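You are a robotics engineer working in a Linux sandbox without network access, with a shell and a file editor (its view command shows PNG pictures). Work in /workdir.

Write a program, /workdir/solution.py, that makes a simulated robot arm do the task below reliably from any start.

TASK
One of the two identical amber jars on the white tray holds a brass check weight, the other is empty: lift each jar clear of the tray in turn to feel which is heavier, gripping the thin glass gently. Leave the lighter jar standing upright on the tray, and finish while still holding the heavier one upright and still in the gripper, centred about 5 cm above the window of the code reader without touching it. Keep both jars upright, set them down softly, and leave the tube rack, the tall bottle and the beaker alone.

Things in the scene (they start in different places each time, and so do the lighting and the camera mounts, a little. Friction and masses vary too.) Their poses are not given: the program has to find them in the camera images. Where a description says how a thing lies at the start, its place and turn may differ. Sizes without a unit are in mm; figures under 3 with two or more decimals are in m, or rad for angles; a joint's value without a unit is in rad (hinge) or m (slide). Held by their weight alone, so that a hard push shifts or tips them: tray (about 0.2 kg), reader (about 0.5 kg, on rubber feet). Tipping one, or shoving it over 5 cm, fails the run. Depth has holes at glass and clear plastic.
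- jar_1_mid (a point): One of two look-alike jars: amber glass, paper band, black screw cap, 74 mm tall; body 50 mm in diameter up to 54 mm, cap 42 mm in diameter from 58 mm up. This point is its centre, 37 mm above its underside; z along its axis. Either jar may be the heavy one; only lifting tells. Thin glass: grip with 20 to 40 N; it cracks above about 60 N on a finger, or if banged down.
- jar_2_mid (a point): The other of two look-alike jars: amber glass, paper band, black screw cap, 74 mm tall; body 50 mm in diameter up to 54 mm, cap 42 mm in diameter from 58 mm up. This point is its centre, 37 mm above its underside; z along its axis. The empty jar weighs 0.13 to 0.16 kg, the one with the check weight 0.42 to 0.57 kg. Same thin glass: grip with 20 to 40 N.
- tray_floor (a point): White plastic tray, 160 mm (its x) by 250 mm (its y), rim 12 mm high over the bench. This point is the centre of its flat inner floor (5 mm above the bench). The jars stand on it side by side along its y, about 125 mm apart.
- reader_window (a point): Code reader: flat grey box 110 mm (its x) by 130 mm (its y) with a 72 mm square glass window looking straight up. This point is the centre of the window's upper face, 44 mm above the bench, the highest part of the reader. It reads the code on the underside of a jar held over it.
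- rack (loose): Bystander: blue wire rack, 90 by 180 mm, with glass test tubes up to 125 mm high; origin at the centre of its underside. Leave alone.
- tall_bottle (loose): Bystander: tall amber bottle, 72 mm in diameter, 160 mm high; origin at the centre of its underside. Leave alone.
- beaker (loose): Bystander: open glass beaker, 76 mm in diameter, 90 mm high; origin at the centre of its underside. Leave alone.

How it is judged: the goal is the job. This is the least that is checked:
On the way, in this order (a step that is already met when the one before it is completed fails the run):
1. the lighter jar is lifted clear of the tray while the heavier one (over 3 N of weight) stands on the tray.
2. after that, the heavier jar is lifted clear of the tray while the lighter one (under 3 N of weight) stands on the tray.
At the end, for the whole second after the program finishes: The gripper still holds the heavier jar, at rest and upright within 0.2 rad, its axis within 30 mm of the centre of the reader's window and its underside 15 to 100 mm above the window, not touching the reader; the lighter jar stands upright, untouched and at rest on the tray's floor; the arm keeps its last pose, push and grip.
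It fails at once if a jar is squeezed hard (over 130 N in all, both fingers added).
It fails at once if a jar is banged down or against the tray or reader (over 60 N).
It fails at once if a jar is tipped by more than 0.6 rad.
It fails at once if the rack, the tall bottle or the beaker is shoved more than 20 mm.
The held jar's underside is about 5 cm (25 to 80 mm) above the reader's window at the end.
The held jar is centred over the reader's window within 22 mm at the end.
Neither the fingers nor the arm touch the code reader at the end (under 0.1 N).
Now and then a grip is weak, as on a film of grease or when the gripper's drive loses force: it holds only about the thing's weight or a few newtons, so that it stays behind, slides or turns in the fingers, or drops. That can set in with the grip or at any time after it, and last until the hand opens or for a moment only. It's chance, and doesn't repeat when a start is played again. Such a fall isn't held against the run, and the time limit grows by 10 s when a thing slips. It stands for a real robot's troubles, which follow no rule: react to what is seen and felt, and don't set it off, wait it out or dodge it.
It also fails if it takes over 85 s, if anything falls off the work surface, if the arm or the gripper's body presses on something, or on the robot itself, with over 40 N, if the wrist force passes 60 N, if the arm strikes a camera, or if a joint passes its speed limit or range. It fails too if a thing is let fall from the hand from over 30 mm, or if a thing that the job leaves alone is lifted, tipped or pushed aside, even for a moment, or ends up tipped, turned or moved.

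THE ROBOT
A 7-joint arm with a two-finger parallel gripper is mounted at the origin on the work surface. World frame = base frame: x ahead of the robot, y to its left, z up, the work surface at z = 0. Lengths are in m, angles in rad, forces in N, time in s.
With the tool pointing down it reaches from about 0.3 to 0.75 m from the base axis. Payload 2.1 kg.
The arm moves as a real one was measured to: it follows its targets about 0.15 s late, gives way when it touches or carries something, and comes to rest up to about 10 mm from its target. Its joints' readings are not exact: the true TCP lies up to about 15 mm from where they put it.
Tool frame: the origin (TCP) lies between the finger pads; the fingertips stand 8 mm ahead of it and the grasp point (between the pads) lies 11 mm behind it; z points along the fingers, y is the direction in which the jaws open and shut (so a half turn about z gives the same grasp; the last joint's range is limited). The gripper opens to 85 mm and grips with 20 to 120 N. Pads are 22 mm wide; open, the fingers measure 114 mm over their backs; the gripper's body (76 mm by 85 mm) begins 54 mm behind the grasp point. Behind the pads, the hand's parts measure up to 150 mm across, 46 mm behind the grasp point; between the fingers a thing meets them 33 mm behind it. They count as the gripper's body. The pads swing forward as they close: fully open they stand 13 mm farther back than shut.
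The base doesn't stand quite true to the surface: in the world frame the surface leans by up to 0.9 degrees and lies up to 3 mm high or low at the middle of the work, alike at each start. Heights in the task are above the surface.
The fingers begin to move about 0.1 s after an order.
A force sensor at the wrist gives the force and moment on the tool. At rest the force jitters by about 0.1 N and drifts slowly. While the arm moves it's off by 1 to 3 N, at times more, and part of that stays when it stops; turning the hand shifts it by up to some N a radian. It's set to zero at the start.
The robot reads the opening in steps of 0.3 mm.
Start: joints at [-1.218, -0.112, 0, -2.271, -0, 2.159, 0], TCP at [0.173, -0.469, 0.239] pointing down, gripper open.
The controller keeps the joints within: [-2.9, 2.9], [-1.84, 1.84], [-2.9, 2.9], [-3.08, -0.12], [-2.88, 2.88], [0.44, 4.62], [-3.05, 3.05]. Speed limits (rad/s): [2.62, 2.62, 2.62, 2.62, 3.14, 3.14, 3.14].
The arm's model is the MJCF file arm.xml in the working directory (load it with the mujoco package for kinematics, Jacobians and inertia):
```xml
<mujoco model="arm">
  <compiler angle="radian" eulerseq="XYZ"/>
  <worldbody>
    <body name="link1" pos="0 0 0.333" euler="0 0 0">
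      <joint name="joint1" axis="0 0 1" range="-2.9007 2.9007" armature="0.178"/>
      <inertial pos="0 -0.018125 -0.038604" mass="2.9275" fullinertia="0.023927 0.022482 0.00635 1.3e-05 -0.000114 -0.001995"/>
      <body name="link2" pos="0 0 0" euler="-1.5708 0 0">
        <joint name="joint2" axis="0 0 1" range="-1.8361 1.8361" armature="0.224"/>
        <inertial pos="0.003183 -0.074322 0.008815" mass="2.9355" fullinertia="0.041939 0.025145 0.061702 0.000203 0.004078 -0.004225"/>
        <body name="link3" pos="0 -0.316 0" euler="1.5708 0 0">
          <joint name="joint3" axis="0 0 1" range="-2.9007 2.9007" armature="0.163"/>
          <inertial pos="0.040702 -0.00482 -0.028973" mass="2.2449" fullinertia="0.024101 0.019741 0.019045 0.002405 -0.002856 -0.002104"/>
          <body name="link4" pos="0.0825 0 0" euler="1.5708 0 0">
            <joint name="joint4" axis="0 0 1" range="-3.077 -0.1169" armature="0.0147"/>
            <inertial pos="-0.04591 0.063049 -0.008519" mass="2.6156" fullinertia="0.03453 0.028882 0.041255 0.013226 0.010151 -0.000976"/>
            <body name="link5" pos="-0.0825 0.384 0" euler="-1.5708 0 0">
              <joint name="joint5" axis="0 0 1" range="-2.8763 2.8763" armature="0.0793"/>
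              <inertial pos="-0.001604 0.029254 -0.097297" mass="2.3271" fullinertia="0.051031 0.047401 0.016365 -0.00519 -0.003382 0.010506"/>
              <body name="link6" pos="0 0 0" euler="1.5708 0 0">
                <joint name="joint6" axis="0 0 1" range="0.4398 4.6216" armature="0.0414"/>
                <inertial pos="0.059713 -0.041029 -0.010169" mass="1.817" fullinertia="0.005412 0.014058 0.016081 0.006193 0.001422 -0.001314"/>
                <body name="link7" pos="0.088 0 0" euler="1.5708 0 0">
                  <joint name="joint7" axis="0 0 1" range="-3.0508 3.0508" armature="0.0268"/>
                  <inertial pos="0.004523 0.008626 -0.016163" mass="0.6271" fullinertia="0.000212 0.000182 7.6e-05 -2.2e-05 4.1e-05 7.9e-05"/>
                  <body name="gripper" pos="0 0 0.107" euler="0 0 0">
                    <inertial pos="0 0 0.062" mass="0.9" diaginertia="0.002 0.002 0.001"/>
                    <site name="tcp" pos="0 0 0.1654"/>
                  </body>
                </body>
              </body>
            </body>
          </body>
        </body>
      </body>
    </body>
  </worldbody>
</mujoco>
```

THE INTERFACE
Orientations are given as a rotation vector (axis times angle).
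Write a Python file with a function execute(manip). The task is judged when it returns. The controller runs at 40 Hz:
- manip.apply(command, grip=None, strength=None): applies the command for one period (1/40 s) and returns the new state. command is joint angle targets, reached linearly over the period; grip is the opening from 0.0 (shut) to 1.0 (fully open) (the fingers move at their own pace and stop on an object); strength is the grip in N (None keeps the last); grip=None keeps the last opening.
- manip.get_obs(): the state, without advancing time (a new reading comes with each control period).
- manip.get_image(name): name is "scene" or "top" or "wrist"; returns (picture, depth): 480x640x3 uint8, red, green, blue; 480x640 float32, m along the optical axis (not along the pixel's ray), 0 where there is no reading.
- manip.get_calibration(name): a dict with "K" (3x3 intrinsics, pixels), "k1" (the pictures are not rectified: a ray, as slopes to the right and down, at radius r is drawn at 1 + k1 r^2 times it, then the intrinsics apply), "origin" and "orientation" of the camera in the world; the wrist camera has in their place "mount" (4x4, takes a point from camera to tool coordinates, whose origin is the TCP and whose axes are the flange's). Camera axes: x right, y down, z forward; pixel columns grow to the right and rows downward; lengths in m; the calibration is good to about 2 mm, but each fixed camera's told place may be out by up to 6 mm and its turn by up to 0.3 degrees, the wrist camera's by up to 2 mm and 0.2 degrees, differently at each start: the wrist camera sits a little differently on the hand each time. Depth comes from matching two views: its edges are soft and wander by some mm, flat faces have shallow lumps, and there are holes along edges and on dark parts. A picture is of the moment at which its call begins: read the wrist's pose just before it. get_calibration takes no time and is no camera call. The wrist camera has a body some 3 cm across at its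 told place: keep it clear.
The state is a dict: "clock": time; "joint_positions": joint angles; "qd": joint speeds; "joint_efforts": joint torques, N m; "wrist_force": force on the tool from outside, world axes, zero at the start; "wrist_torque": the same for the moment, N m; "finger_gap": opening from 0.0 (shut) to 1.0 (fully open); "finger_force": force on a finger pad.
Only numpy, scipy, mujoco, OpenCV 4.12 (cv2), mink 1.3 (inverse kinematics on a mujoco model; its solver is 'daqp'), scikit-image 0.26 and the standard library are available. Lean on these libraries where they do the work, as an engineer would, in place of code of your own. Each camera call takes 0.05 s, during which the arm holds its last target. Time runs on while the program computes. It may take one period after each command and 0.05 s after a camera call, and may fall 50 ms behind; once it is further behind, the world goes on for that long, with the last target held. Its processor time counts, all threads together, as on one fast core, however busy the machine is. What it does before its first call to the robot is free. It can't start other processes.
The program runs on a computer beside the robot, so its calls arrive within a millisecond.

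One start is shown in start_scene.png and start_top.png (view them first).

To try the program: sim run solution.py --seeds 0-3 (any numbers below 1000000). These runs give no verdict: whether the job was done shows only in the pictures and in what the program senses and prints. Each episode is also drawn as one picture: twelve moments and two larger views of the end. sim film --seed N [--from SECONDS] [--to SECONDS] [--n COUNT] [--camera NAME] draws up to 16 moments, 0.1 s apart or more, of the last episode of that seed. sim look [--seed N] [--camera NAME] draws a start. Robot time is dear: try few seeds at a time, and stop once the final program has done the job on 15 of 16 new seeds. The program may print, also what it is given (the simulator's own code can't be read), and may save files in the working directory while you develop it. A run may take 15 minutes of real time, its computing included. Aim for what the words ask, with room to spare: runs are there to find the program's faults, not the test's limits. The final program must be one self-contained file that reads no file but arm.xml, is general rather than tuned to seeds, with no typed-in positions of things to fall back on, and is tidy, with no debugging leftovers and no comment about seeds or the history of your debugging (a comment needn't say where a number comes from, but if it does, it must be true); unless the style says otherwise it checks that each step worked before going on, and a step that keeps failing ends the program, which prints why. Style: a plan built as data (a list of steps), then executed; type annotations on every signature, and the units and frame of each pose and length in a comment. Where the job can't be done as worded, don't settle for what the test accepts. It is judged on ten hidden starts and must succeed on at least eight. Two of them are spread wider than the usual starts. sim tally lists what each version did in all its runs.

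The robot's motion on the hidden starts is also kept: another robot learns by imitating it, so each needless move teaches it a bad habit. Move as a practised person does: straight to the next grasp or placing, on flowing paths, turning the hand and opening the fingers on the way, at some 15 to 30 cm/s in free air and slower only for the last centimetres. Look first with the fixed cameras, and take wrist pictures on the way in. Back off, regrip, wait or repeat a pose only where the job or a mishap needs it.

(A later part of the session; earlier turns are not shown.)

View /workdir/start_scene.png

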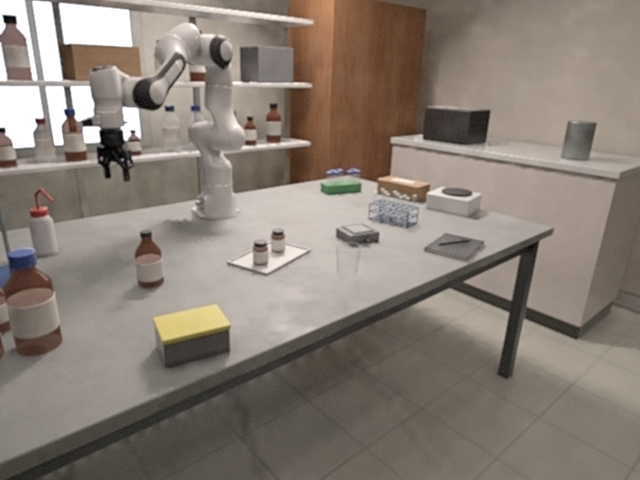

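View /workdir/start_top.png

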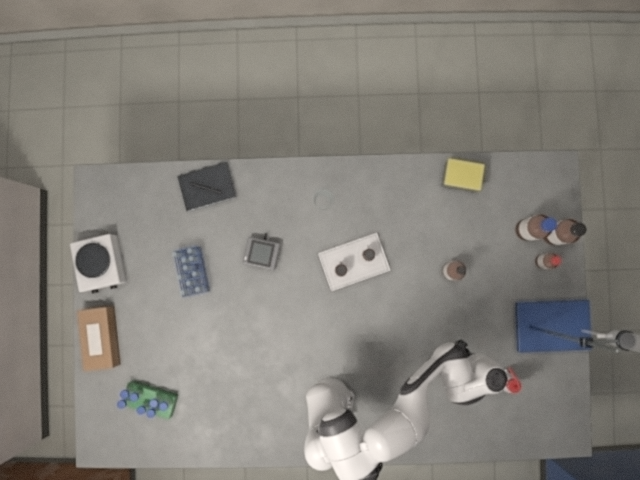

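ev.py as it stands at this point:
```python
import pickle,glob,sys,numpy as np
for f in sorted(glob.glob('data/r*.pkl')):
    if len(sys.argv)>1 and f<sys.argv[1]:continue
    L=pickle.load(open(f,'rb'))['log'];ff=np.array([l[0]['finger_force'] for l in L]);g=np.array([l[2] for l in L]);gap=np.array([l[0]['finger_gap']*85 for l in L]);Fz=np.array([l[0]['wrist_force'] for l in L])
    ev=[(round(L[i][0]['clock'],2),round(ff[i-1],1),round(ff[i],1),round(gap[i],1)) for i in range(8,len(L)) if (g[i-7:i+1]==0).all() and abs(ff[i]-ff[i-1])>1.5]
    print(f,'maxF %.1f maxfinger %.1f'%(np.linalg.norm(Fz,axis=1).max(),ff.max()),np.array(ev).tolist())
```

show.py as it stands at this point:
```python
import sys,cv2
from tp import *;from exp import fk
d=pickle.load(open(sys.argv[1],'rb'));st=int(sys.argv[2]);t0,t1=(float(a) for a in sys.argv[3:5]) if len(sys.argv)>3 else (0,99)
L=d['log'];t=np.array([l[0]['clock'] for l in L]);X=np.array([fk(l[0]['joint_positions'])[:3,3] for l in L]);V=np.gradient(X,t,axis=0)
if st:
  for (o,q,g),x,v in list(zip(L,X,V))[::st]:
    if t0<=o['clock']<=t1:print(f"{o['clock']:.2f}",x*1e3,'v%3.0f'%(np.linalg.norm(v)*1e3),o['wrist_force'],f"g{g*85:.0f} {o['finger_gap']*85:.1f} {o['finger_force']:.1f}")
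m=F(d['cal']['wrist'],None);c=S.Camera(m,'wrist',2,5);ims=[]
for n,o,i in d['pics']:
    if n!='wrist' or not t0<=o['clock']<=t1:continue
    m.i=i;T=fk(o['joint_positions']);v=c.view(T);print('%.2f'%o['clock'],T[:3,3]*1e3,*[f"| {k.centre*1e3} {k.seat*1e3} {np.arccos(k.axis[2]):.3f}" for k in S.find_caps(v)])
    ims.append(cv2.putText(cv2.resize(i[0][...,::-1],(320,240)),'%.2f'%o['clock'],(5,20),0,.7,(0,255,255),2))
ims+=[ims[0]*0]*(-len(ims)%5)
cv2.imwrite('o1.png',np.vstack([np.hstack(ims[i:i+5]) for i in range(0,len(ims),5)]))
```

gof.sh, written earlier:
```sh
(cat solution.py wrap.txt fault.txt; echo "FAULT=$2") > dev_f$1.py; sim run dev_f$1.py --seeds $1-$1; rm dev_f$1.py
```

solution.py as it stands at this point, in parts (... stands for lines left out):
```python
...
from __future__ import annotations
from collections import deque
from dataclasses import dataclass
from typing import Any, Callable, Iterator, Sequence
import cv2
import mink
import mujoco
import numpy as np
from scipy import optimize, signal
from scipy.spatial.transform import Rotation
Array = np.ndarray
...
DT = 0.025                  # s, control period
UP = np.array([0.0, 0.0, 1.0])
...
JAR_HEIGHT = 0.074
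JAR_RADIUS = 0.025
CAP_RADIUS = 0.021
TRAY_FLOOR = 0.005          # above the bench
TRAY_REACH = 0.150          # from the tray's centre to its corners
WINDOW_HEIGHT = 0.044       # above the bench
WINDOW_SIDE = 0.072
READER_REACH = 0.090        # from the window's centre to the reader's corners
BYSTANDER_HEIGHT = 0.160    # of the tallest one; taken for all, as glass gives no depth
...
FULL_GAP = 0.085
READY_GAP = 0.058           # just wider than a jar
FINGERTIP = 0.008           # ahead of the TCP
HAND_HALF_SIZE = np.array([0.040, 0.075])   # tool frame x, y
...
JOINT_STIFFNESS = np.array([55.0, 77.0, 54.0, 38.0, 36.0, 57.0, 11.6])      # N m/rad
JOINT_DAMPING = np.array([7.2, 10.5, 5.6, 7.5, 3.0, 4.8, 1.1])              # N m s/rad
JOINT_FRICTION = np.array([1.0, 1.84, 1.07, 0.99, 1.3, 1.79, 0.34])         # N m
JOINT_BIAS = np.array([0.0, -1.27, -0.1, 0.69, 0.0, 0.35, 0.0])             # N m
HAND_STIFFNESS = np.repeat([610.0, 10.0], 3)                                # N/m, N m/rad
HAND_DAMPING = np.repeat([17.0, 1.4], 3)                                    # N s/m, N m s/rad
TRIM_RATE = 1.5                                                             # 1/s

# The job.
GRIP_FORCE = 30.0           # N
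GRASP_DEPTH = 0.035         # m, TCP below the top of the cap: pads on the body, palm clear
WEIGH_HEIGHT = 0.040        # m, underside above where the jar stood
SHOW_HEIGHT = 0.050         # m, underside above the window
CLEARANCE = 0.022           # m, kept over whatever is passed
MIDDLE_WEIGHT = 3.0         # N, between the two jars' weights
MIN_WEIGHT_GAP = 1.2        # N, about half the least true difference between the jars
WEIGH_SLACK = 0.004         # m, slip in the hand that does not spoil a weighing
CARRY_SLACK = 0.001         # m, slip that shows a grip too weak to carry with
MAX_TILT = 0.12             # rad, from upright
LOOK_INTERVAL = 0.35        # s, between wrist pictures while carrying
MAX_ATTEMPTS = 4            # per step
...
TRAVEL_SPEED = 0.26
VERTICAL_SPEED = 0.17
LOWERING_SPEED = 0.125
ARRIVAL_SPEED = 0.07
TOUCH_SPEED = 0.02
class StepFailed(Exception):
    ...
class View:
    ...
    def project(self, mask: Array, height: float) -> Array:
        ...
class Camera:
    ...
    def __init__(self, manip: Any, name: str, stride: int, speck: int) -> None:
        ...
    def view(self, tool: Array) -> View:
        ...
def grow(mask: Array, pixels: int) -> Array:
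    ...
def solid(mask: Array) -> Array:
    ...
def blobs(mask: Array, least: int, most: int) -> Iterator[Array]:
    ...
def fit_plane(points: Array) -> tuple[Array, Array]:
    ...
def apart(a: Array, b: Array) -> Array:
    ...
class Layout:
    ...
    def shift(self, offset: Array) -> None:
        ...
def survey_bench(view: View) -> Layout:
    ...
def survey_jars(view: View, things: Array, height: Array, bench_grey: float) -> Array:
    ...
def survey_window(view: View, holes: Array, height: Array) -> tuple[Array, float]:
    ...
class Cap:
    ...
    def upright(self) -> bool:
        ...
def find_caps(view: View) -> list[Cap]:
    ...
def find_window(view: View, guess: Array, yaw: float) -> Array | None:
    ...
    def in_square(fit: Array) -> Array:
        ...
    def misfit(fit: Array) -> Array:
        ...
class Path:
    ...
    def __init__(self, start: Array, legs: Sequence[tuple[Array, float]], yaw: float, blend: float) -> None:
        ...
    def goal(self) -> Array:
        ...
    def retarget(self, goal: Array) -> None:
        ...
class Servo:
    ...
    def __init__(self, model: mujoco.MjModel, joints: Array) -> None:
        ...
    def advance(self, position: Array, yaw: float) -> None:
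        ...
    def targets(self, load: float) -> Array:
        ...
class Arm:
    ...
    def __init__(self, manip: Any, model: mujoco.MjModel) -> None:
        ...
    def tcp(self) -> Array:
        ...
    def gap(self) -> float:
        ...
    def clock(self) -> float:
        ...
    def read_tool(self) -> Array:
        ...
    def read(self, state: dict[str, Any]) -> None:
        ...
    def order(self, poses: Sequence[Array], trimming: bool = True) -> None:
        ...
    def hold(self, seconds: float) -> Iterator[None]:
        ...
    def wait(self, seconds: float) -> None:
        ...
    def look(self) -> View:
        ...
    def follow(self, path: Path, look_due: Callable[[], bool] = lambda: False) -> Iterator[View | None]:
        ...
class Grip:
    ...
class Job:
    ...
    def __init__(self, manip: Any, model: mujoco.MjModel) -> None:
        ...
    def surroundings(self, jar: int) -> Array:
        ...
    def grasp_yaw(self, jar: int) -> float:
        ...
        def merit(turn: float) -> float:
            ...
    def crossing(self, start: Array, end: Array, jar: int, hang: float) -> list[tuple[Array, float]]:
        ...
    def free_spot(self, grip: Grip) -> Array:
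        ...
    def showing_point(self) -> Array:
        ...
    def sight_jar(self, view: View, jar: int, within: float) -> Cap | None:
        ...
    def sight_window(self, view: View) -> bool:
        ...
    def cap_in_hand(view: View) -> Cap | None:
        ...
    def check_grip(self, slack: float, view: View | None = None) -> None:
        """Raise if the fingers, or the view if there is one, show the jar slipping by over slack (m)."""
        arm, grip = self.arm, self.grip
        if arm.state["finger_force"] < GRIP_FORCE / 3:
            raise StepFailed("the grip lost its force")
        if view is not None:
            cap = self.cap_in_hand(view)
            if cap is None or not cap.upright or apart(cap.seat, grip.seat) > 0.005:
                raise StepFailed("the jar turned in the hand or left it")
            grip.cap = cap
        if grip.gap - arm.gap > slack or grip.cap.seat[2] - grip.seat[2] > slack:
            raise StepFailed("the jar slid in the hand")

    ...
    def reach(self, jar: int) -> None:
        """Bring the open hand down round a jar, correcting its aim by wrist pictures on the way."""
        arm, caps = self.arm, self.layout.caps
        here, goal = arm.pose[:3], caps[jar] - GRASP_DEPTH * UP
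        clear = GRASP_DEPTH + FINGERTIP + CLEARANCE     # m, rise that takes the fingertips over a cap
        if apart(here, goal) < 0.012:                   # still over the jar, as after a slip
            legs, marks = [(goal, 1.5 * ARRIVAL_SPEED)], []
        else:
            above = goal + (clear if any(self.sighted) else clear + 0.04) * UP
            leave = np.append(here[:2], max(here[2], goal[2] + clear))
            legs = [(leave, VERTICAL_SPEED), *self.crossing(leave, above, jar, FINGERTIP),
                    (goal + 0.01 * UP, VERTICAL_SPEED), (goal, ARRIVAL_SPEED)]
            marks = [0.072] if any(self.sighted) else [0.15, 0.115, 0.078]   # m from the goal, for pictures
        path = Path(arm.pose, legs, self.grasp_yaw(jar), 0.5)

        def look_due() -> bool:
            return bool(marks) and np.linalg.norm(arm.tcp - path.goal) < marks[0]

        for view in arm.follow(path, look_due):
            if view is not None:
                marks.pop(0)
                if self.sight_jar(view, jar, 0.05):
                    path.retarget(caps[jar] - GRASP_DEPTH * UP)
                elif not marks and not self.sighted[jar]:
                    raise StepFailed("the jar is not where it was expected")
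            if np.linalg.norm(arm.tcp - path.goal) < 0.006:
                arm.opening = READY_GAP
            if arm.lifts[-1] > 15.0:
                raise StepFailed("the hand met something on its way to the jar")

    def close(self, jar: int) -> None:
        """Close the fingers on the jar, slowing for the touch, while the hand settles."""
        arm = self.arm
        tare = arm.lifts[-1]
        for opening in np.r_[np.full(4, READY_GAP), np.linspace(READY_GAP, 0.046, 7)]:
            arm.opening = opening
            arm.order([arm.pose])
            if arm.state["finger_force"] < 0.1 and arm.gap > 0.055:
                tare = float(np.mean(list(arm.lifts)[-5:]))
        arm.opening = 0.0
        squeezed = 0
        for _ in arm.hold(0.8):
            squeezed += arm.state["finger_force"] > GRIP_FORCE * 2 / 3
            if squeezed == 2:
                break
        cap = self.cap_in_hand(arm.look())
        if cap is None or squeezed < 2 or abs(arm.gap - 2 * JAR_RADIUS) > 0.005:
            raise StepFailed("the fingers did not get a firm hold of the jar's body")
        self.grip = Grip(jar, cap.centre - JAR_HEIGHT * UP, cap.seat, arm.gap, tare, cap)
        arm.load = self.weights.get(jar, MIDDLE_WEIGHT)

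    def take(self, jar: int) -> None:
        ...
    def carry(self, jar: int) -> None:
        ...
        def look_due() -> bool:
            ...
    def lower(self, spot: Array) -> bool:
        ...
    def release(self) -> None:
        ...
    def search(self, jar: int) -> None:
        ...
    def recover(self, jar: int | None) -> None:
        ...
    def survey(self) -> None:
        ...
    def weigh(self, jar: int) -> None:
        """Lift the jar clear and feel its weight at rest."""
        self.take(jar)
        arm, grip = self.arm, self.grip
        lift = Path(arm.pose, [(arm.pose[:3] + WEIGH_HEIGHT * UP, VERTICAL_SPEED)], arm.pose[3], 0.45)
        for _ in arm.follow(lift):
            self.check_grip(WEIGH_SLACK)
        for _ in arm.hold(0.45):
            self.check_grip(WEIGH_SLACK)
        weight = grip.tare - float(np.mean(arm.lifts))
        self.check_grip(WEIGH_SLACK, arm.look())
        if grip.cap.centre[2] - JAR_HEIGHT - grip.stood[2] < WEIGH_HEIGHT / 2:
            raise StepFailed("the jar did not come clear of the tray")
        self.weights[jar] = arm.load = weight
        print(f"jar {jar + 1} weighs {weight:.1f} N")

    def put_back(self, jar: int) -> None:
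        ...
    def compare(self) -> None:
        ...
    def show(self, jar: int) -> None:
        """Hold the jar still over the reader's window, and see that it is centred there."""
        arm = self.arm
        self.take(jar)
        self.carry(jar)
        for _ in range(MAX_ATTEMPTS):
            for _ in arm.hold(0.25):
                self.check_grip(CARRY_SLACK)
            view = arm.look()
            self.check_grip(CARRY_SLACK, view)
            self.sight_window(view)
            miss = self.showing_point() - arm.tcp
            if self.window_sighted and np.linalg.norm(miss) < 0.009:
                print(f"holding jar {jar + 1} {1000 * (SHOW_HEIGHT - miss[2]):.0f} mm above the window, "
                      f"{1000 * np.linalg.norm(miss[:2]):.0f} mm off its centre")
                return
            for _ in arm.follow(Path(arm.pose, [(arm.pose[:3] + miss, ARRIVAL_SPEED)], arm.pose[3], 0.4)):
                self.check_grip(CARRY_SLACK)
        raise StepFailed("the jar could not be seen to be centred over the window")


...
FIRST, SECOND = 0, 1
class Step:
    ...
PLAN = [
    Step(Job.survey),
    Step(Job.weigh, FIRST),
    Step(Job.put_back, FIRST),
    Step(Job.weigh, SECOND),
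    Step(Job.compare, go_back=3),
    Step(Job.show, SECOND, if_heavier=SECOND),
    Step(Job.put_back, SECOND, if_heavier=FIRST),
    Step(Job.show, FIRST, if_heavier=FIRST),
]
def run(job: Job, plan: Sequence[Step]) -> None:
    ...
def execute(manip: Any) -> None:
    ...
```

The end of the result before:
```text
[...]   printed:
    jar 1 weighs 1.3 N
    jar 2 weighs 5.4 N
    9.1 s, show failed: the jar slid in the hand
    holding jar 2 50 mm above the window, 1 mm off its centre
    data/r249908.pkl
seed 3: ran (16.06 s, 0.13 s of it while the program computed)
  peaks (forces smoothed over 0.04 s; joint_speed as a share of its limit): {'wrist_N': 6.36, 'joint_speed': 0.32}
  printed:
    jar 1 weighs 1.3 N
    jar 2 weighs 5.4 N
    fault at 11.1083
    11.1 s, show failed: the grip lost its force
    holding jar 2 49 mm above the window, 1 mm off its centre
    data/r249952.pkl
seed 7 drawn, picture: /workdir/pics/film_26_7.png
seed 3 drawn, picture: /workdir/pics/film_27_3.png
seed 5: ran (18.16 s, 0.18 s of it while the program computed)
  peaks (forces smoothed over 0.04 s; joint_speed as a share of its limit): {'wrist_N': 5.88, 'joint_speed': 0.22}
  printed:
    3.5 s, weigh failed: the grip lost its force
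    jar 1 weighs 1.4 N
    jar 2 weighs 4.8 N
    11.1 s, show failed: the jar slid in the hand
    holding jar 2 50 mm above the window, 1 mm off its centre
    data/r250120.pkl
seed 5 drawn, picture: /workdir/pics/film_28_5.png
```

```bash
cd /workdir; python ev.py data/r249; echo S7; python show.py data/r249908.pkl 2 8.4 11.8; echo S5; python show.py data/r250120.pkl 2 3.1 4.6;python show.py data/r250120.pkl 2 10.6 11.4; echo S3; python show.py data/r249952.pkl 4 10.9 16; echo S11;  python show.py data/r249768.pkl 2 5.7 9 | tail -5
```

View /workdir/o1.png

```text
data/r249768.pkl maxF 5.7 maxfinger 32.0 []
data/r249908.pkl maxF 11.0 maxfinger 33.0 [[5.4, 31.4, 33.0, 47.7], [8.12, 30.8, 32.4, 47.7]]
data/r249952.pkl maxF 12.8 maxfinger 33.3 [[5.46, 31.0, 32.7, 46.8], [12.31, 31.7, 33.3, 47.1]]
data/r250120.pkl maxF 12.8 maxfinger 44.6 [[3.36, 30.2, 25.8, 46.8], [3.41, 25.7, 19.5, 47.1], [3.43, 19.5, 10.6, 47.7], [3.51, 8.3, 32.6, 46.8], [3.53, 32.6, 30.9, 46.5], [7.31, 30.9, 32.7, 46.8], [11.03, 31.9, 29.3, 47.4], [11.06, 29.3, 44.3, 46.5]]
S7
8.43 [ 580.7 -222.    77.1] v100 [-0.4  0.8 -4.8] g0 47.7 32.4
8.47 [ 580.2 -221.8   81.5] v 74 [-0.5  0.8 -4.2] g0 47.7 32.4
8.53 [ 579.9 -221.6   84.4] v 44 [-0.4  0.5 -3.9] g0 47.7 32.4
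8.57 [ 579.5 -221.6   85.9] v 18 [-0.2  0.2 -4. ] g0 47.7 32.4
8.62 [ 579.3 -221.4   86.3] v  6 [-0.1  0.2 -4.5] g0 47.7 32.4
8.68 [ 579.  -221.3   86. ] v  8 [ 0.1  0.2 -5.4] g0 47.7 32.4
8.72 [ 578.7 -221.2   85.8] v  6 [ 0.1  0.1 -5.2] g0 47.7 32.4
8.78 [ 578.6 -221.2   85.7] v  1 [-0.2  0.3 -5.4] g0 47.7 32.4
8.82 [ 578.6 -221.2   85.7] v  0 [ 0.1  0.  -5.4] g0 47.7 32.4
8.88 [ 578.6 -221.2   85.7] v  1 [-0.1  0.2 -5.2] g0 47.7 32.4
8.93 [ 578.6 -221.2   85.7] v  1 [-0.2  0.2 -5.2] g0 47.7 32.4
8.97 [ 578.6 -221.2   85.7] v  0 [ 0.1  0.2 -5.3] g0 47.7 32.4
9.03 [ 578.6 -221.2   85.7] v  0 [-0.2  0.4 -5.3] g0 47.7 32.4
9.12 [ 578.6 -221.2   85.7] v  0 [-0.1  0.1 -5.4] g0 47.7 32.4
9.18 [ 578.6 -221.2   85.8] v  6 [-0.5  0.2 -6.4] g0 47.7 32.4
9.28 [ 579.  -221.3   86.8] v 13 [-0.1 -0.  -5.8] g0 47.7 32.4
9.32 [ 579.2 -221.4   87.5] v 14 [ 0.2  0.2 -5.2] g0 47.7 32.4
9.38 [ 579.4 -221.5   88. ] v  5 [-0.4  0.3 -4.5] g0 47.7 32.4
9.43 [ 579.2 -221.4   87.8] v 21 [ 0.5 -0.3 -4.9] g0 47.7 32.4
9.47 [ 577.9 -220.9   86.6] v 53 [-0.2 -0.2 -4.3] g0 47.7 32.4
9.53 [ 576.1 -220.2   83.8] v 79 [-0.7  0.2 -3.8] g0 47.7 32.4
9.57 [ 574.6 -219.6   79.7] v 99 [-0.4  1.2 -4.3] g0 47.7 32.4
9.62 [ 573.8 -219.3   74.4] v111 [-1.3  1.1 -4.3] g0 47.7 32.4
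9.68 [ 573.8 -219.3   68.8] v111 [-0.3  0.8 -5. ] g0 47.7 32.4
9.72 [ 574.1 -219.5   63.5] v 98 [-0.3  0.1 -6.1] g0 47.7 32.4
9.78 [ 574.6 -219.6   59.2] v 73 [-0.6  0.3 -6.7] g0 47.7 32.4
9.82 [ 575.3 -219.9   56.4] v 47 [-0.5  0.  -5.9] g0 47.7 32.4
9.88 [ 576.  -220.2   54.7] v 29 [ 0.1  0.1 -5.7] g0 47.7 32.4
9.93 [ 576.7 -220.4   53.9] v 16 [-0.  -0.3 -5.3] g0 47.7 32.4
9.97 [ 577.1 -220.6   53.5] v 11 [ 0.   0.2 -5.1] g0 47.7 32.4
10.03 [ 577.2 -220.6   52.9] v 14 [-0.1  0.5 -4.8] g0 47.7 32.4
10.07 [ 577.1 -220.6   52.1] v 17 [-0.6  0.3 -5.2] g0 47.7 32.4
10.12 [ 577.  -220.6   51.2] v 21 [-0.2  0.8 -4.8] g0 47.7 32.4
10.18 [ 576.9 -220.6   50. ] v 15 [-1.4  1.2 -1.1] g0 47.7 33.0
10.22 [ 577.3 -220.8   50.1] v 10 [-0.1  0.5 -4.8] g85 47.7 32.4
10.28 [ 577.5 -220.9   49.9] v  4 [-1.6  1.3  1.4] g85 47.7 33.0
10.32 [ 577.5 -221.    49.7] v 12 [-0.7  0.5  0.2] g85 50.2 0.0
10.38 [ 577.3 -220.9   49. ] v 18 [-0.8  0.1  0.2] g85 57.3 0.0
10.47 [ 577.  -220.9   47.4] v 13 [-0.4  0.3 -0.4] g85 71.5 0.0
10.53 [ 576.9 -220.9   46.8] v  8 [-0.3  0.1 -0.1] g58 78.0 0.0
10.57 [ 577.  -220.8   46.6] v  3 [-0.5  0.2 -0.1] g58 84.0 0.0
10.62 [ 577.1 -220.9   46.7] v  8 [-0.6  0.4  0.2] g58 79.4 0.0
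10.68 [ 577.5 -221.1   47. ] v 13 [-0.6  0.4  0.3] g58 72.6 0.0
10.72 [ 578.1 -221.3   47.4] v 14 [-0.8  0.3  0.3] g58 65.8 0.0
10.78 [ 578.6 -221.5   47.9] v 15 [-0.6  0.1 -0. ] g58 59.0 0.0
10.82 [ 579.2 -221.6   48.3] v 14 [-0.3  0.3  0.2] g58 58.2 0.0
10.88 [ 579.6 -221.8   48.7] v 10 [-0.4  0.1 -0.2] g58 57.9 0.0
10.93 [ 579.9 -221.9   48.9] v  6 [-0.2  0.5 -0.1] g58 57.9 0.0
10.97 [ 580.  -221.9   49. ] v  3 [-0.2  0.4  0.1] g58 57.9 0.0
11.03 [ 580.1 -221.7   49. ] v  3 [-0.2  0.4 -0.3] g58 57.9 0.0
11.07 [ 580.1 -221.6   49. ] v  2 [-0.   0.5 -0.1] g58 57.9 0.0
11.12 [ 580.2 -221.5   49. ] v  3 [-0.2  0.5 -0.2] g54 57.9 0.0
11.18 [ 580.2 -221.4   48.9] v  4 [-0.1  0.4  0.1] g50 57.9 0.0
11.22 [ 580.  -221.2   48.8] v  9 [-0.4  0.2  0. ] g46 54.5 0.0
11.28 [ 579.7 -221.    48.5] v 10 [-0.3 -0.2  0.7] g0 50.5 0.4
11.32 [ 579.7 -221.    48.9] v 13 [ 0.6  0.1 -3. ] g0 47.9 32.0
11.43 [ 579.6 -220.8   48.8] v  1 [ 0.1 -0.2  0.6] g0 47.9 32.5
11.47 [ 579.6 -220.8   48.8] v  3 [ 0.4 -0.4  1.3] g0 47.9 32.6
11.53 [ 579.7 -220.8   49. ] v  2 [ 0.  -0.1 -3.8] g0 47.9 32.1
11.57 [ 579.8 -220.9   49.1] v  4 [-0.1  0.  -5.6] g0 47.9 31.9
11.62 [ 579.9 -220.9   49.5] v 15 [-0.  -0.  -5.6] g0 47.9 31.9
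11.68 [ 580.4 -221.1   50.6] v 37 [-0.3 -0.1 -6.1] g0 47.9 31.9
11.72 [ 581.1 -221.3   52.9] v 60 [-0.6 -0.3 -6.5] g0 47.9 31.9
11.78 [ 581.7 -221.5   56.5] v 85 [-0.8 -0.1 -7.2] g0 47.9 31.9
9.03 [ 578.6 -221.2   85.7] | [ 579.9 -220.8  118.9] [  1.1  -0.9 -33.2] 0.017
9.20 [ 578.7 -221.2   86. ] | [ 580.3 -220.8  119.2] [  1.3  -1.1 -33.2] 0.017
10.40 [ 577.2 -220.9   48.6] | [ 578.8 -220.1   83. ] [  0.9  -1.4 -34.4] 0.024
11.35 [ 579.7 -221.    48.9] | [ 579.1 -219.6   83.1] [ -1.2  -1.  -34.2] 0.022
11.80 [ 581.8 -221.5   58.8] | [ 581.1 -219.9   92.9] [ -1.1  -1.2 -34.2] 0.030
S5
3.11 [ 487.1 -296.2   46.3] v  4 [-0.4 -0.4 -0.2] g0 52.5 0.0
3.16 [ 487.2 -296.1   46.1] v  8 [ 0.1 -0.6  1.3] g0 48.5 1.1
3.21 [ 487.9 -296.7   46.8] v 20 [ 0.2 -1.  -0.7] g0 47.1 31.1
3.31 [ 488.  -296.7   46.5] v  3 [-0.1 -0.4  0.1] g0 47.1 31.2
3.36 [ 488.1 -296.8   46.5] v  6 [-0.8 -0.3 -0.6] g0 46.8 25.8
3.41 [ 488.5 -297.    46.8] v 16 [-1.  -0.2 -1.7] g0 47.1 19.5
3.46 [ 489.4 -297.6   47.7] v 44 [-1.3 -0.4 -2.1] g0 47.7 9.5
3.51 [ 491.1 -298.6   50.1] v 70 [-0.3 -0.6 -4. ] g0 46.8 32.6
3.56 [ 492.  -299.1   53. ] v 49 [ 0.3 -0.8  1.6] g0 46.5 30.9
3.66 [ 492.3 -299.3   55.3] v  5 [-0.4 -0.3 -1.3] g0 46.5 30.8
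3.71 [ 492.2 -299.3   55.3] v 11 [ 0.5 -0.8 -1.2] g0 46.5 30.9
3.76 [ 491.5 -298.8   54.7] v 30 [ 0.1 -0.7 -1.3] g0 46.5 30.9
3.81 [ 490.2 -298.    53.6] v 45 [ 0.1 -0.5 -1.5] g0 46.5 30.9
3.86 [ 488.5 -297.    52.2] v 47 [ 0.2 -0.7 -1.8] g0 46.5 30.9
3.91 [ 487.1 -296.1   50.9] v 36 [-0.2 -0.1 -2. ] g0 46.5 30.9
3.96 [ 486.1 -295.5   49.9] v 23 [-1.1 -0.   0.8] g0 46.5 31.1
4.01 [ 486.  -295.5   49.6] v  7 [-0.  -0.4  2.8] g85 46.5 31.1
4.06 [ 486.1 -295.5   49.7] v  0 [-0.6 -0.   2.3] g85 46.5 31.0
4.11 [ 486.  -295.5   49.5] v 10 [-0.4 -0.3  1. ] g85 49.1 0.0
4.16 [ 485.6 -295.2   48.8] v 22 [-0.3 -0.5 -0.1] g85 55.9 0.0
4.26 [ 484.8 -294.8   46.9] v 17 [0.1 0.1 0. ] g85 70.3 0.0
4.31 [ 484.7 -294.7   46.3] v 10 [-0.5 -0.5  0.2] g58 76.9 0.0
4.36 [ 484.7 -294.6   45.9] v  5 [-0.1 -0.4  0.3] g58 83.4 0.0
4.41 [ 484.6 -294.6   45.8] v  1 [-0.1 -0.2  0.1] g58 79.1 0.0
4.46 [ 484.6 -294.6   45.8] v  1 [-0.2 -0.1  0.2] g58 72.6 0.0
4.51 [ 484.7 -294.7   45.8] v  2 [-0.5 -0.2  0.1] g58 65.8 0.0
4.56 [ 484.8 -294.7   45.9] v  3 [-0.2 -0.5 -0. ] g58 59.0 0.0
3.21 [ 487.9 -296.7   46.8] | [ 488.4 -295.3   80.7] [ -0.1  -1.4 -33.9] 0.016
3.56 [ 492.  -299.1   53. ] | [ 493.3 -297.7   83.7] [  0.9  -1.8 -30.6] 0.021
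4.18 [ 485.3 -295.1   48.3] | [ 487.2 -294.3   80.3] [  1.2  -1.5 -32. ] 0.018
10.61 [ 511.5 -176.7   84.2] v 14 [-0.6 -0.1 -5. ] g0 47.7 31.9
10.66 [ 511.  -176.6   83.8] v  7 [-0.2 -0.4 -4.9] g0 47.7 31.9
10.71 [ 510.9 -176.5   83.8] v  2 [-0.4 -0.2 -4.4] g0 47.7 31.9
10.76 [ 510.8 -176.5   83.7] v  1 [ 0.2 -0.6 -4.1] g0 47.7 31.9
10.81 [ 510.9 -176.5   83.8] v  1 [ 0.  -0.3 -4.6] g0 47.7 31.9
10.86 [ 510.8 -176.5   83.7] v  0 [ 0.2 -0.3 -4.6] g0 47.7 31.9
10.91 [ 510.8 -176.6   83.7] v  2 [-0.4 -0.4 -4.7] g0 47.7 31.9
10.96 [ 510.9 -176.6   83.7] v  2 [-0.1 -0.4 -4.2] g0 47.7 31.9
11.06 [ 510.8 -176.5   83.8] v  2 [-0.7 -0.3 -4.9] g0 46.5 44.3
11.11 [ 510.7 -176.5   83.7] v  2 [-0.4 -0.2 -5. ] g0 46.5 44.4
11.16 [ 510.9 -176.5   84. ] v  6 [ 0.2  0.3 -4.6] g0 46.5 44.4
11.26 [ 511.1 -176.5   84.6] v  6 [-0.2 -0.1 -4.6] g0 46.5 44.4
11.31 [ 511.2 -176.6   84.8] v  2 [-0.1 -0.3 -4.5] g0 46.5 44.4
11.36 [ 511.2 -176.5   84.8] v  8 [ 0.4 -0.3 -4.6] g0 46.5 44.4
10.96 [ 510.9 -176.6   83.7] | [ 511.  -174.7  118. ] [ -0.6  -1.7 -34.2] 0.018
11.16 [ 510.9 -176.5   84. ] | [ 511.7 -175.3  116.1] [  0.3  -1.4 -32.1] 0.018
S3
10.96 [403.3 223.9 133.3] v172 [-0.6 -0.5 -5.2] g0 47.1 31.6
11.06 [400.4 239.  133.1] v133 [-1.3  1.1 -4.7] g0 47.1 31.6
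11.16 [399.5 250.5 133.9] v 96 [-0.6  1.  -5.8] g0 47.1 31.6
11.31 [399.6 256.2 134.8] v  2 [-0.3 -0.3 -5.6] g0 47.1 31.7
11.41 [399.3 256.  134.6] v  7 [-0.1  0.  -5. ] g0 47.1 31.7
11.51 [398.1 255.3 132.1] v 57 [-0.1  0.4 -4.3] g0 47.1 31.7
11.61 [395.6 254.1 124.5] v103 [-0.2 -0.2 -4.6] g0 47.1 31.7
11.71 [394.  254.9 113. ] v124 [-0.8  0.2 -4.6] g0 47.1 31.7
11.81 [394.2 257.3 101.2] v109 [-1.3  0.4 -6.7] g0 47.1 31.7
11.91 [394.8 259.3  92.4] v 69 [ 0.3 -0.1 -6.1] g0 47.1 31.7
12.01 [395.3 260.3  88. ] v 26 [-0.3 -0.2 -6.3] g0 47.1 31.7
12.11 [396.1 260.9  86.8] v 12 [-0.3 -0.1 -4.9] g0 47.1 31.7
12.21 [396.7 261.4  85.9] v 15 [-0.5  0.1 -4.6] g0 47.1 31.7
12.31 [396.8 261.6  84.1] v 10 [-4.5 -1.6  9.9] g0 47.1 33.3
12.41 [397.3 262.3  84.2] v  2 [-1.  -1.2 -0.6] g85 47.1 32.1
12.51 [397.  262.   83.2] v 14 [-0.8  0.1 -0.1] g85 60.1 0.0
12.66 [396.7 261.8  81.7] v  6 [-0.3 -0.  -0.2] g58 80.6 0.0
12.76 [396.9 262.1  81.6] v  8 [-0.7 -0.1 -0.5] g58 76.0 0.0
12.86 [397.7 263.1  82.4] v 23 [-0.6 -0.1 -0.6] g58 62.1 0.0
12.96 [399.1 264.8  83.8] v 24 [ 0.1  0.  -0.2] g58 57.9 0.0
13.06 [399.7 265.7  84.6] v  4 [-0.4 -0.  -0.4] g58 57.9 0.0
13.16 [399.7 265.8  84.6] v  1 [-0.6 -0.1 -0.4] g58 57.9 0.0
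13.26 [399.  265.4  84.1] v 19 [-0.7 -0.4 -0.6] g54 57.9 0.0
13.36 [397.3 264.2  83.1] v 20 [-0.4 -0.2 -0.1] g46 54.5 0.0
13.46 [396.6 263.7  83.2] v 10 [ 0.3 -1.2 -0.7] g0 47.1 31.4
13.61 [396.2 263.5  83.2] v  3 [ 0.5  0.6 -1. ] g0 47.1 32.0
13.71 [396.4 263.6  83.8] v 12 [-0.5 -0.2 -5.9] g0 47.1 31.6
13.81 [397.3 264.2  86.2] v 43 [-0.8 -0.6 -5.7] g0 47.1 31.6
13.91 [398.1 264.8  92.4] v 87 [-0.1 -0.2 -6.7] g0 47.1 31.6
14.06 [399.3 265.6 109.9] v130 [-2.1  0.3 -4.2] g0 47.1 31.6
14.16 [399.2 265.5 121.7] v100 [-0.8  0.4 -4. ] g0 47.1 31.6
14.26 [397.8 264.5 129.2] v 53 [-0.8 -0.  -4.8] g0 47.1 31.6
14.36 [397.  264.  132.1] v 12 [-0.5 -0.1 -4.6] g0 47.1 31.6
14.51 [397.1 263.5 132.3] v  4 [-0.3  0.1 -5.6] g0 47.1 31.6
14.61 [397.3 263.1 132.2] v  4 [-0.2  0.1 -5.3] g0 47.1 31.6
14.71 [397.5 262.8 132.2] v  3 [-0.6  0.  -5.5] g0 47.1 31.6
11.23 [399.5 255.7 134.6] | [399.  256.9 169. ] [ -0.2  -1.3 -34.5] 0.023
12.51 [397.  262.   83.2] | [396.6 263.8 118.6] [ -0.2  -1.8 -35.4] 0.022
13.48 [396.6 263.6  83.4] | [396.5 265.  118.8] [  0.1  -1.3 -35.4] 0.022
13.93 [398.3 264.9  94.8] | [397.7 266.1 130.1] [ -0.1  -1.4 -35.4] 0.029
14.38 [396.9 263.9 132.3] | [396.5 265.1 167.6] [ -0.   -1.3 -35.4] 0.027
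14.71 [397.5 262.8 132.2] | [397.1 264.1 167.6] [ -0.1  -1.4 -35.4] 0.028
S11
5.84 [563.1 189.8  86.5] | [563.7 192.4 120.1] [  1.6  -2.2 -33.7] 0.019
5.99 [563.4 189.9  87.2] | [586.9 191.9  85.7] [22.4  7.4  1.5] 0.332
6.19 [563.4 189.9  87.8]
6.64 [560.7 189.   85.5]
7.84 [564.  190.5 218.3]
```

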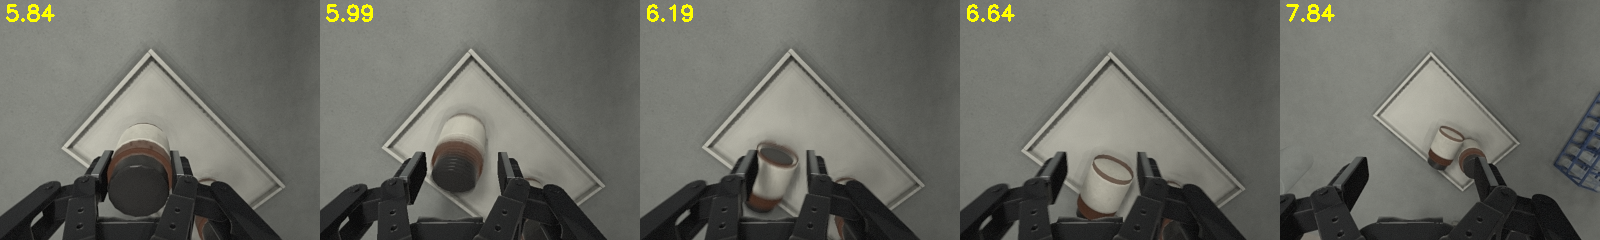

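```bash
cd /workdir; python - <<'E'
s=open('solution.py').read()
def R(a,b,n=1):
    global s
    assert s.count(a)==n,(a,s.count(a))
    s=s.replace(a,b)
R("GRIP_FORCE = 30.0           # N\n","GRIP_FORCE = 26.0           # N\nFIRM_FORCE = 18.0           # N, on a pad; less than this is no proper grip\n")
R("GRIP_FORCE / 3","FIRM_FORCE");R("GRIP_FORCE * 2 / 3","FIRM_FORCE")
R("WEIGH_HEIGHT = 0.040 ","WEIGH_HEIGHT = 0.032 ")
R("< WEIGH_HEIGHT / 2:\n            raise","< 0.75 * WEIGH_HEIGHT:\n            raise")
R("legs, marks = [(goal, 1.5 * ARRIVAL_SPEED)], []","legs, marks, blend = [(goal, LOWERING_SPEED)], [], 0.3")
R("""   # m from the goal, for pictures
""","""   # m from the goal, for pictures
            blend = 0.5                                 # s
""")
R("self.grasp_yaw(jar), 0.5)","self.grasp_yaw(jar), blend)")
R("""        self.take(jar)
        self.carry(jar)
""","""        self.take(jar)
        self.check_grip(CARRY_SLACK)
        self.carry(jar)
""")
open('solution.py','w').write(s)
E
(sh gof.sh 7 "(2,2.5,2,0,1)" & sleep 1; sh gof.sh 5 "(2,4.05,6,.06,0)" & sleep 1; sh gof.sh 11 "(1,1.0,2,.052,0)"; wait) 2>&1 | grep -v '^1 run'
```

```text
seed 7: ran (16.37 s)
  peaks (forces smoothed over 0.04 s; joint_speed as a share of its limit): {'wrist_N': 7.62, 'joint_speed': 0.23}
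  printed:
    jar 1 weighs 1.3 N
    jar 2 weighs 5.4 N
    fault at 10.125
    10.2 s, show failed: the grip lost its force
    holding jar 2 50 mm above the window, 1 mm off its centre
    data/r251093.pkl
seed 5: ran (17.85 s, 0.12 s of it while the program computed)
  peaks (forces smoothed over 0.04 s; joint_speed as a share of its limit): {'wrist_N': 17.06, 'joint_speed': 0.24}
  printed:
    jar 1 weighs 1.5 N
    jar 2 weighs 4.7 N
    fault at 11.5333
    11.7 s, show failed: the grip lost its force
    14.9 s, show failed: the hand met something on its way to the jar
    giving up: no upright jar can be seen where it was lost
    data/r251123.pkl
seed 7 drawn, picture: /workdir/pics/film_30_7.png
seed 5 drawn, picture: /workdir/pics/film_31_5.png
seed 11: ran (17.65 s, 0.15 s of it while the program computed)
  peaks (forces smoothed over 0.04 s; joint_speed as a share of its limit): {'wrist_N': 6.29, 'joint_speed': 0.33}
  printed:
    fault at 5.525
    5.7 s, weigh failed: the grip lost its force
    jar 1 weighs 1.3 N
    jar 2 weighs 5.3 N
    holding jar 2 51 mm above the window, 1 mm off its centre
    data/r251215.pkl
seed 11 drawn, picture: /workdir/pics/film_32_11.png
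```

```bash
cd /workdir; python show.py data/r251093.pkl 5 10 13.4; python show.py data/r251123.pkl 4 11.4 17
```

View /workdir/o1.png

```text
10.00 [560.  -38.7 103.8] v253 [ 0.1  0.8 -5.4] g0 48.2 27.7
10.12 [558.7  -6.8 108.4] v263 [ 0.3  0.8 -5.6] g0 48.2 27.7
10.25 [556.9  24.1 112.8] v172 [-1.4  9.8 -3.7] g0 48.2 27.8
10.43 [555.8  26.  112.7] v 77 [ 0.1  0.5 -4.7] g0 48.2 27.8
10.55 [552.4  18.  108.9] v 78 [-0.8 -1.2 -3. ] g0 48.2 27.9
10.68 [550.3  16.3  97.7] v114 [-1.5  0.4 -3.8] g0 48.2 27.9
10.80 [551.3  16.9  81.9] v131 [-1.2  0.7 -5.3] g0 48.2 27.8
10.93 [552.   17.   65.9] v121 [ 0.3  0.5 -6. ] g0 48.2 27.8
11.05 [552.4  17.9  53.7] v 70 [-0.6  0.9 -6.1] g0 48.2 27.8
11.18 [553.8  19.   48.8] v 23 [-0.5  0.6 -5.4] g0 48.2 27.8
11.30 [555.   19.3  47.4] v 14 [-0.6  0.2 -4.9] g0 48.2 27.8
11.43 [554.9  19.3  44.9] v 26 [-0.5  0.  -5. ] g0 48.2 27.8
11.55 [555.3  19.4  42.8] v 14 [ 0.  -0.3 -4.2] g85 48.2 27.8
11.68 [555.7  19.4  42.3] v 11 [-0.2 -0.1  0.5] g85 53.9 0.0
11.85 [555.1  19.5  40.4] v  5 [-0.4 -0.  -0.3] g58 78.3 0.0
11.97 [556.3  19.8  41. ] v 29 [-0.4  0.7 -0.4] g58 76.0 0.0
12.10 [559.8  20.2  43.3] v 24 [-0.2  0.3 -0.1] g58 59.0 0.0
12.22 [560.4  20.3  43.7] v  0 [-0.4  0.2 -0.2] g56 57.9 0.0
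12.35 [559.5  20.3  43.1] v 22 [-0.3 -0.   0.1] g46 54.5 0.0
12.47 [558.3  20.3  42.9] v  5 [-0.1  0.  -3.1] g0 48.2 28.0
12.65 [558.   20.4  42.9] v  1 [-0.3  0.4 -4.3] g0 48.2 28.0
12.78 [558.4  20.4  43.7] v 25 [-0.8  0.1 -6.1] g0 48.2 28.0
12.90 [559.9  20.5  50.2] v 85 [-0.7  0.7 -5.9] g0 48.2 27.9
13.07 [560.2  24.5  71.4] v150 [-0.3 -1.8 -5.4] g0 48.2 28.0
13.20 [558.5  37.   87.8] v188 [-0.4 -1.7 -5.3] g0 48.2 28.0
13.32 [555.4  59.9  99.8] v231 [ 0.7 -2.1 -6. ] g0 48.2 28.0
10.25 [556.9  24.1 112.8] | [557.8  24.9 147.2] [  1.   -0.9 -34.4] 0.027
11.72 [555.5  19.5  41.7] | [557.   20.4  77. ] [  1.4  -1.  -35.4] 0.020
12.47 [558.3  20.3  42.9] | [557.1  21.3  77.2] [ -1.2  -0.9 -34.3] 0.022
12.93 [560.1  20.5  52.5] | [558.5  21.7  86.7] [ -1.4  -1.1 -34.3] 0.027
13.38 [554.1  71.2 103.3] | [552.5  71.9 137.5] [ -1.4  -0.7 -34.3] 0.024
11.48 [441.2 331.2 133. ] v 23 [-0.5 -0.3 -4.5] g0 47.9 27.9
11.58 [440.8 332.3 133.1] v  5 [-0.1 -0.7 -4.6] g60 47.9 27.9
11.68 [440.9 332.6 133.2] v 20 [-0.5 -1.7  0.3] g60 53.9 0.0
11.83 [443.  334.5 135.6] v 10 [-0.3 -0.8  0.2] g0 54.2 0.0
11.93 [443.2 334.7 135.8] v  1 [-0.6 -0.9 -0.4] g0 39.4 0.0
12.08 [443.1 334.7 135.7] v 11 [-0.  -0.6  0.3] g85 17.0 0.0
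12.18 [442.3 334.  134. ] v 21 [ 0.  -1.4  0.5] g85 30.1 0.0
12.28 [441.7 333.7 132.4] v 11 [ 0.1 -1.  -0.2] g85 45.1 0.0
12.38 [441.7 333.5 132. ] v  1 [-0.3 -1.1  0.3] g85 59.9 0.0
12.53 [441.6 333.6 131.9] v  1 [-0.2 -1.1 -0.1] g85 80.3 0.0
12.63 [441.7 333.7 132.2] v 14 [-0.1 -1.  -0.7] g85 85.1 0.0
12.73 [442.2 334.  136.8] v 85 [-0.2 -0.5 -1.6] g85 85.1 0.0
12.83 [442.5 334.4 149.3] v164 [ 0.6 -0.7 -1.6] g85 85.1 0.0
12.93 [442.8 334.6 169. ] v222 [ 0.2 -1.7 -1.2] g85 85.1 0.0
13.03 [442.7 334.5 191.3] v208 [-1.1 -1.   0.8] g85 85.1 0.0
13.13 [442.4 334.2 208.9] v137 [-0.5 -0.1  0.5] g85 85.1 0.0
13.23 [442.2 334.1 218.1] v 48 [-0.7 -0.7  1. ] g85 85.1 0.0
13.38 [442.3 334.2 219.7] v  1 [-0.1 -1.1 -0.2] g85 85.1 0.0
13.48 [442.3 334.2 219.8] v  2 [-0.1 -0.8 -0.4] g85 85.1 0.0
13.58 [442.1 331.9 218.4] v 72 [-0.5  0.7  0.9] g85 85.1 0.0
13.68 [441.8 322.2 212. ] v158 [-0.7 -0.   0.1] g85 85.1 0.0
13.78 [441.9 306.  201.5] v225 [-0.2 -0.7  1.3] g85 85.1 0.0
13.88 [441.1 285.4 188. ] v260 [-0.3 -0.5  0.7] g85 85.1 0.0
13.98 [439.4 263.8 173.5] v258 [ 0.7 -0.8 -0.6] g85 85.1 0.0
14.08 [437.5 242.7 159.1] v256 [-1.3 -0.3 -1.1] g85 85.1 0.0
14.18 [435.9 221.3 144.7] v261 [-1.   1.3  1. ] g85 85.1 0.0
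14.28 [434.4 199.5 130.5] v262 [ 1.  -0.4 -1. ] g85 85.1 0.0
14.38 [432.2 177.4 116.7] v261 [ 0.4 -1.4 -0.3] g85 85.1 0.0
14.48 [430.5 156.3 102.5] v245 [ 0.1 -1.3 -0.1] g85 85.1 0.0
14.58 [429.  139.3  87.5] v207 [ 0.5 -2.   0.7] g85 85.1 0.0
14.73 [427.6 126.2  63.4] v173 [ 0.3 -0.1  0.4] g85 85.1 0.0
14.83 [427.4 124.3  47.4] v156 [ 0.1 -1.3  0.8] g85 85.1 0.0
14.98 [437.1 127.1  37.7] v 40 [2.3 0.8 9.3] g85 85.1 5.3
15.08 [437.8 126.3  37.9] v 12 [ 0.4 -0.7  8.2] g85 85.1 5.6
15.18 [437.9 125.6  38.5] v 19 [-0.2 -1.4  4.6] g85 85.1 2.1
15.28 [434.9 124.6  40.9] v 53 [-0.6  0.  -0.9] g85 85.1 0.1
15.38 [432.9 124.   48. ] v105 [-0.2 -0.4 -1.9] g85 85.1 0.0
15.48 [432.8 124.   61.7] v163 [-0.7 -0.  -1.1] g85 85.1 0.0
15.58 [432.4 123.8  79.4] v185 [-0.7 -0.2 -1. ] g85 85.1 0.0
15.68 [432.6 123.9  98.2] v190 [-0.1 -1.3 -0.9] g85 85.1 0.0
15.78 [433.1 124.  116.7] v178 [ 0.3 -0.6 -0.4] g85 85.1 0.0
15.88 [433.  124.  134.1] v175 [-0.2 -0.6 -0.5] g85 85.1 0.0
15.98 [433.  123.9 152.4] v196 [-1.  -1.  -0.4] g85 85.1 0.0
16.08 [433.  123.9 173.4] v219 [ 0.7 -0.6  0.5] g85 85.1 0.0
16.18 [432.6 123.8 194.4] v190 [-0.1 -0.7  0.3] g85 85.1 0.0
16.28 [431.7 123.5 210. ] v116 [ 0.2 -0.6  1.2] g85 85.1 0.0
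16.38 [431.  123.3 217.1] v 32 [-0.1 -0.4  1.1] g85 85.1 0.0
11.76 [442.2 333.7 134.6] | [442.4 328.4 119.8] [-2.6  4.6 14.8] 0.086
11.93 [443.2 334.7 135.8] | [456.6 545.    0.2] [ 119.8 -172.2  137. ] 0.156
12.38 [441.7 333.5 132. ]
13.31 [442.3 334.2 219.7] | [433.  125.5  51.2] [-117.6  173.   168.1] 0.052
14.63 [428.4 133.2  79.7]
14.91 [430.5 125.3  38.4]
16.43 [431.  123.3 218. ]
```

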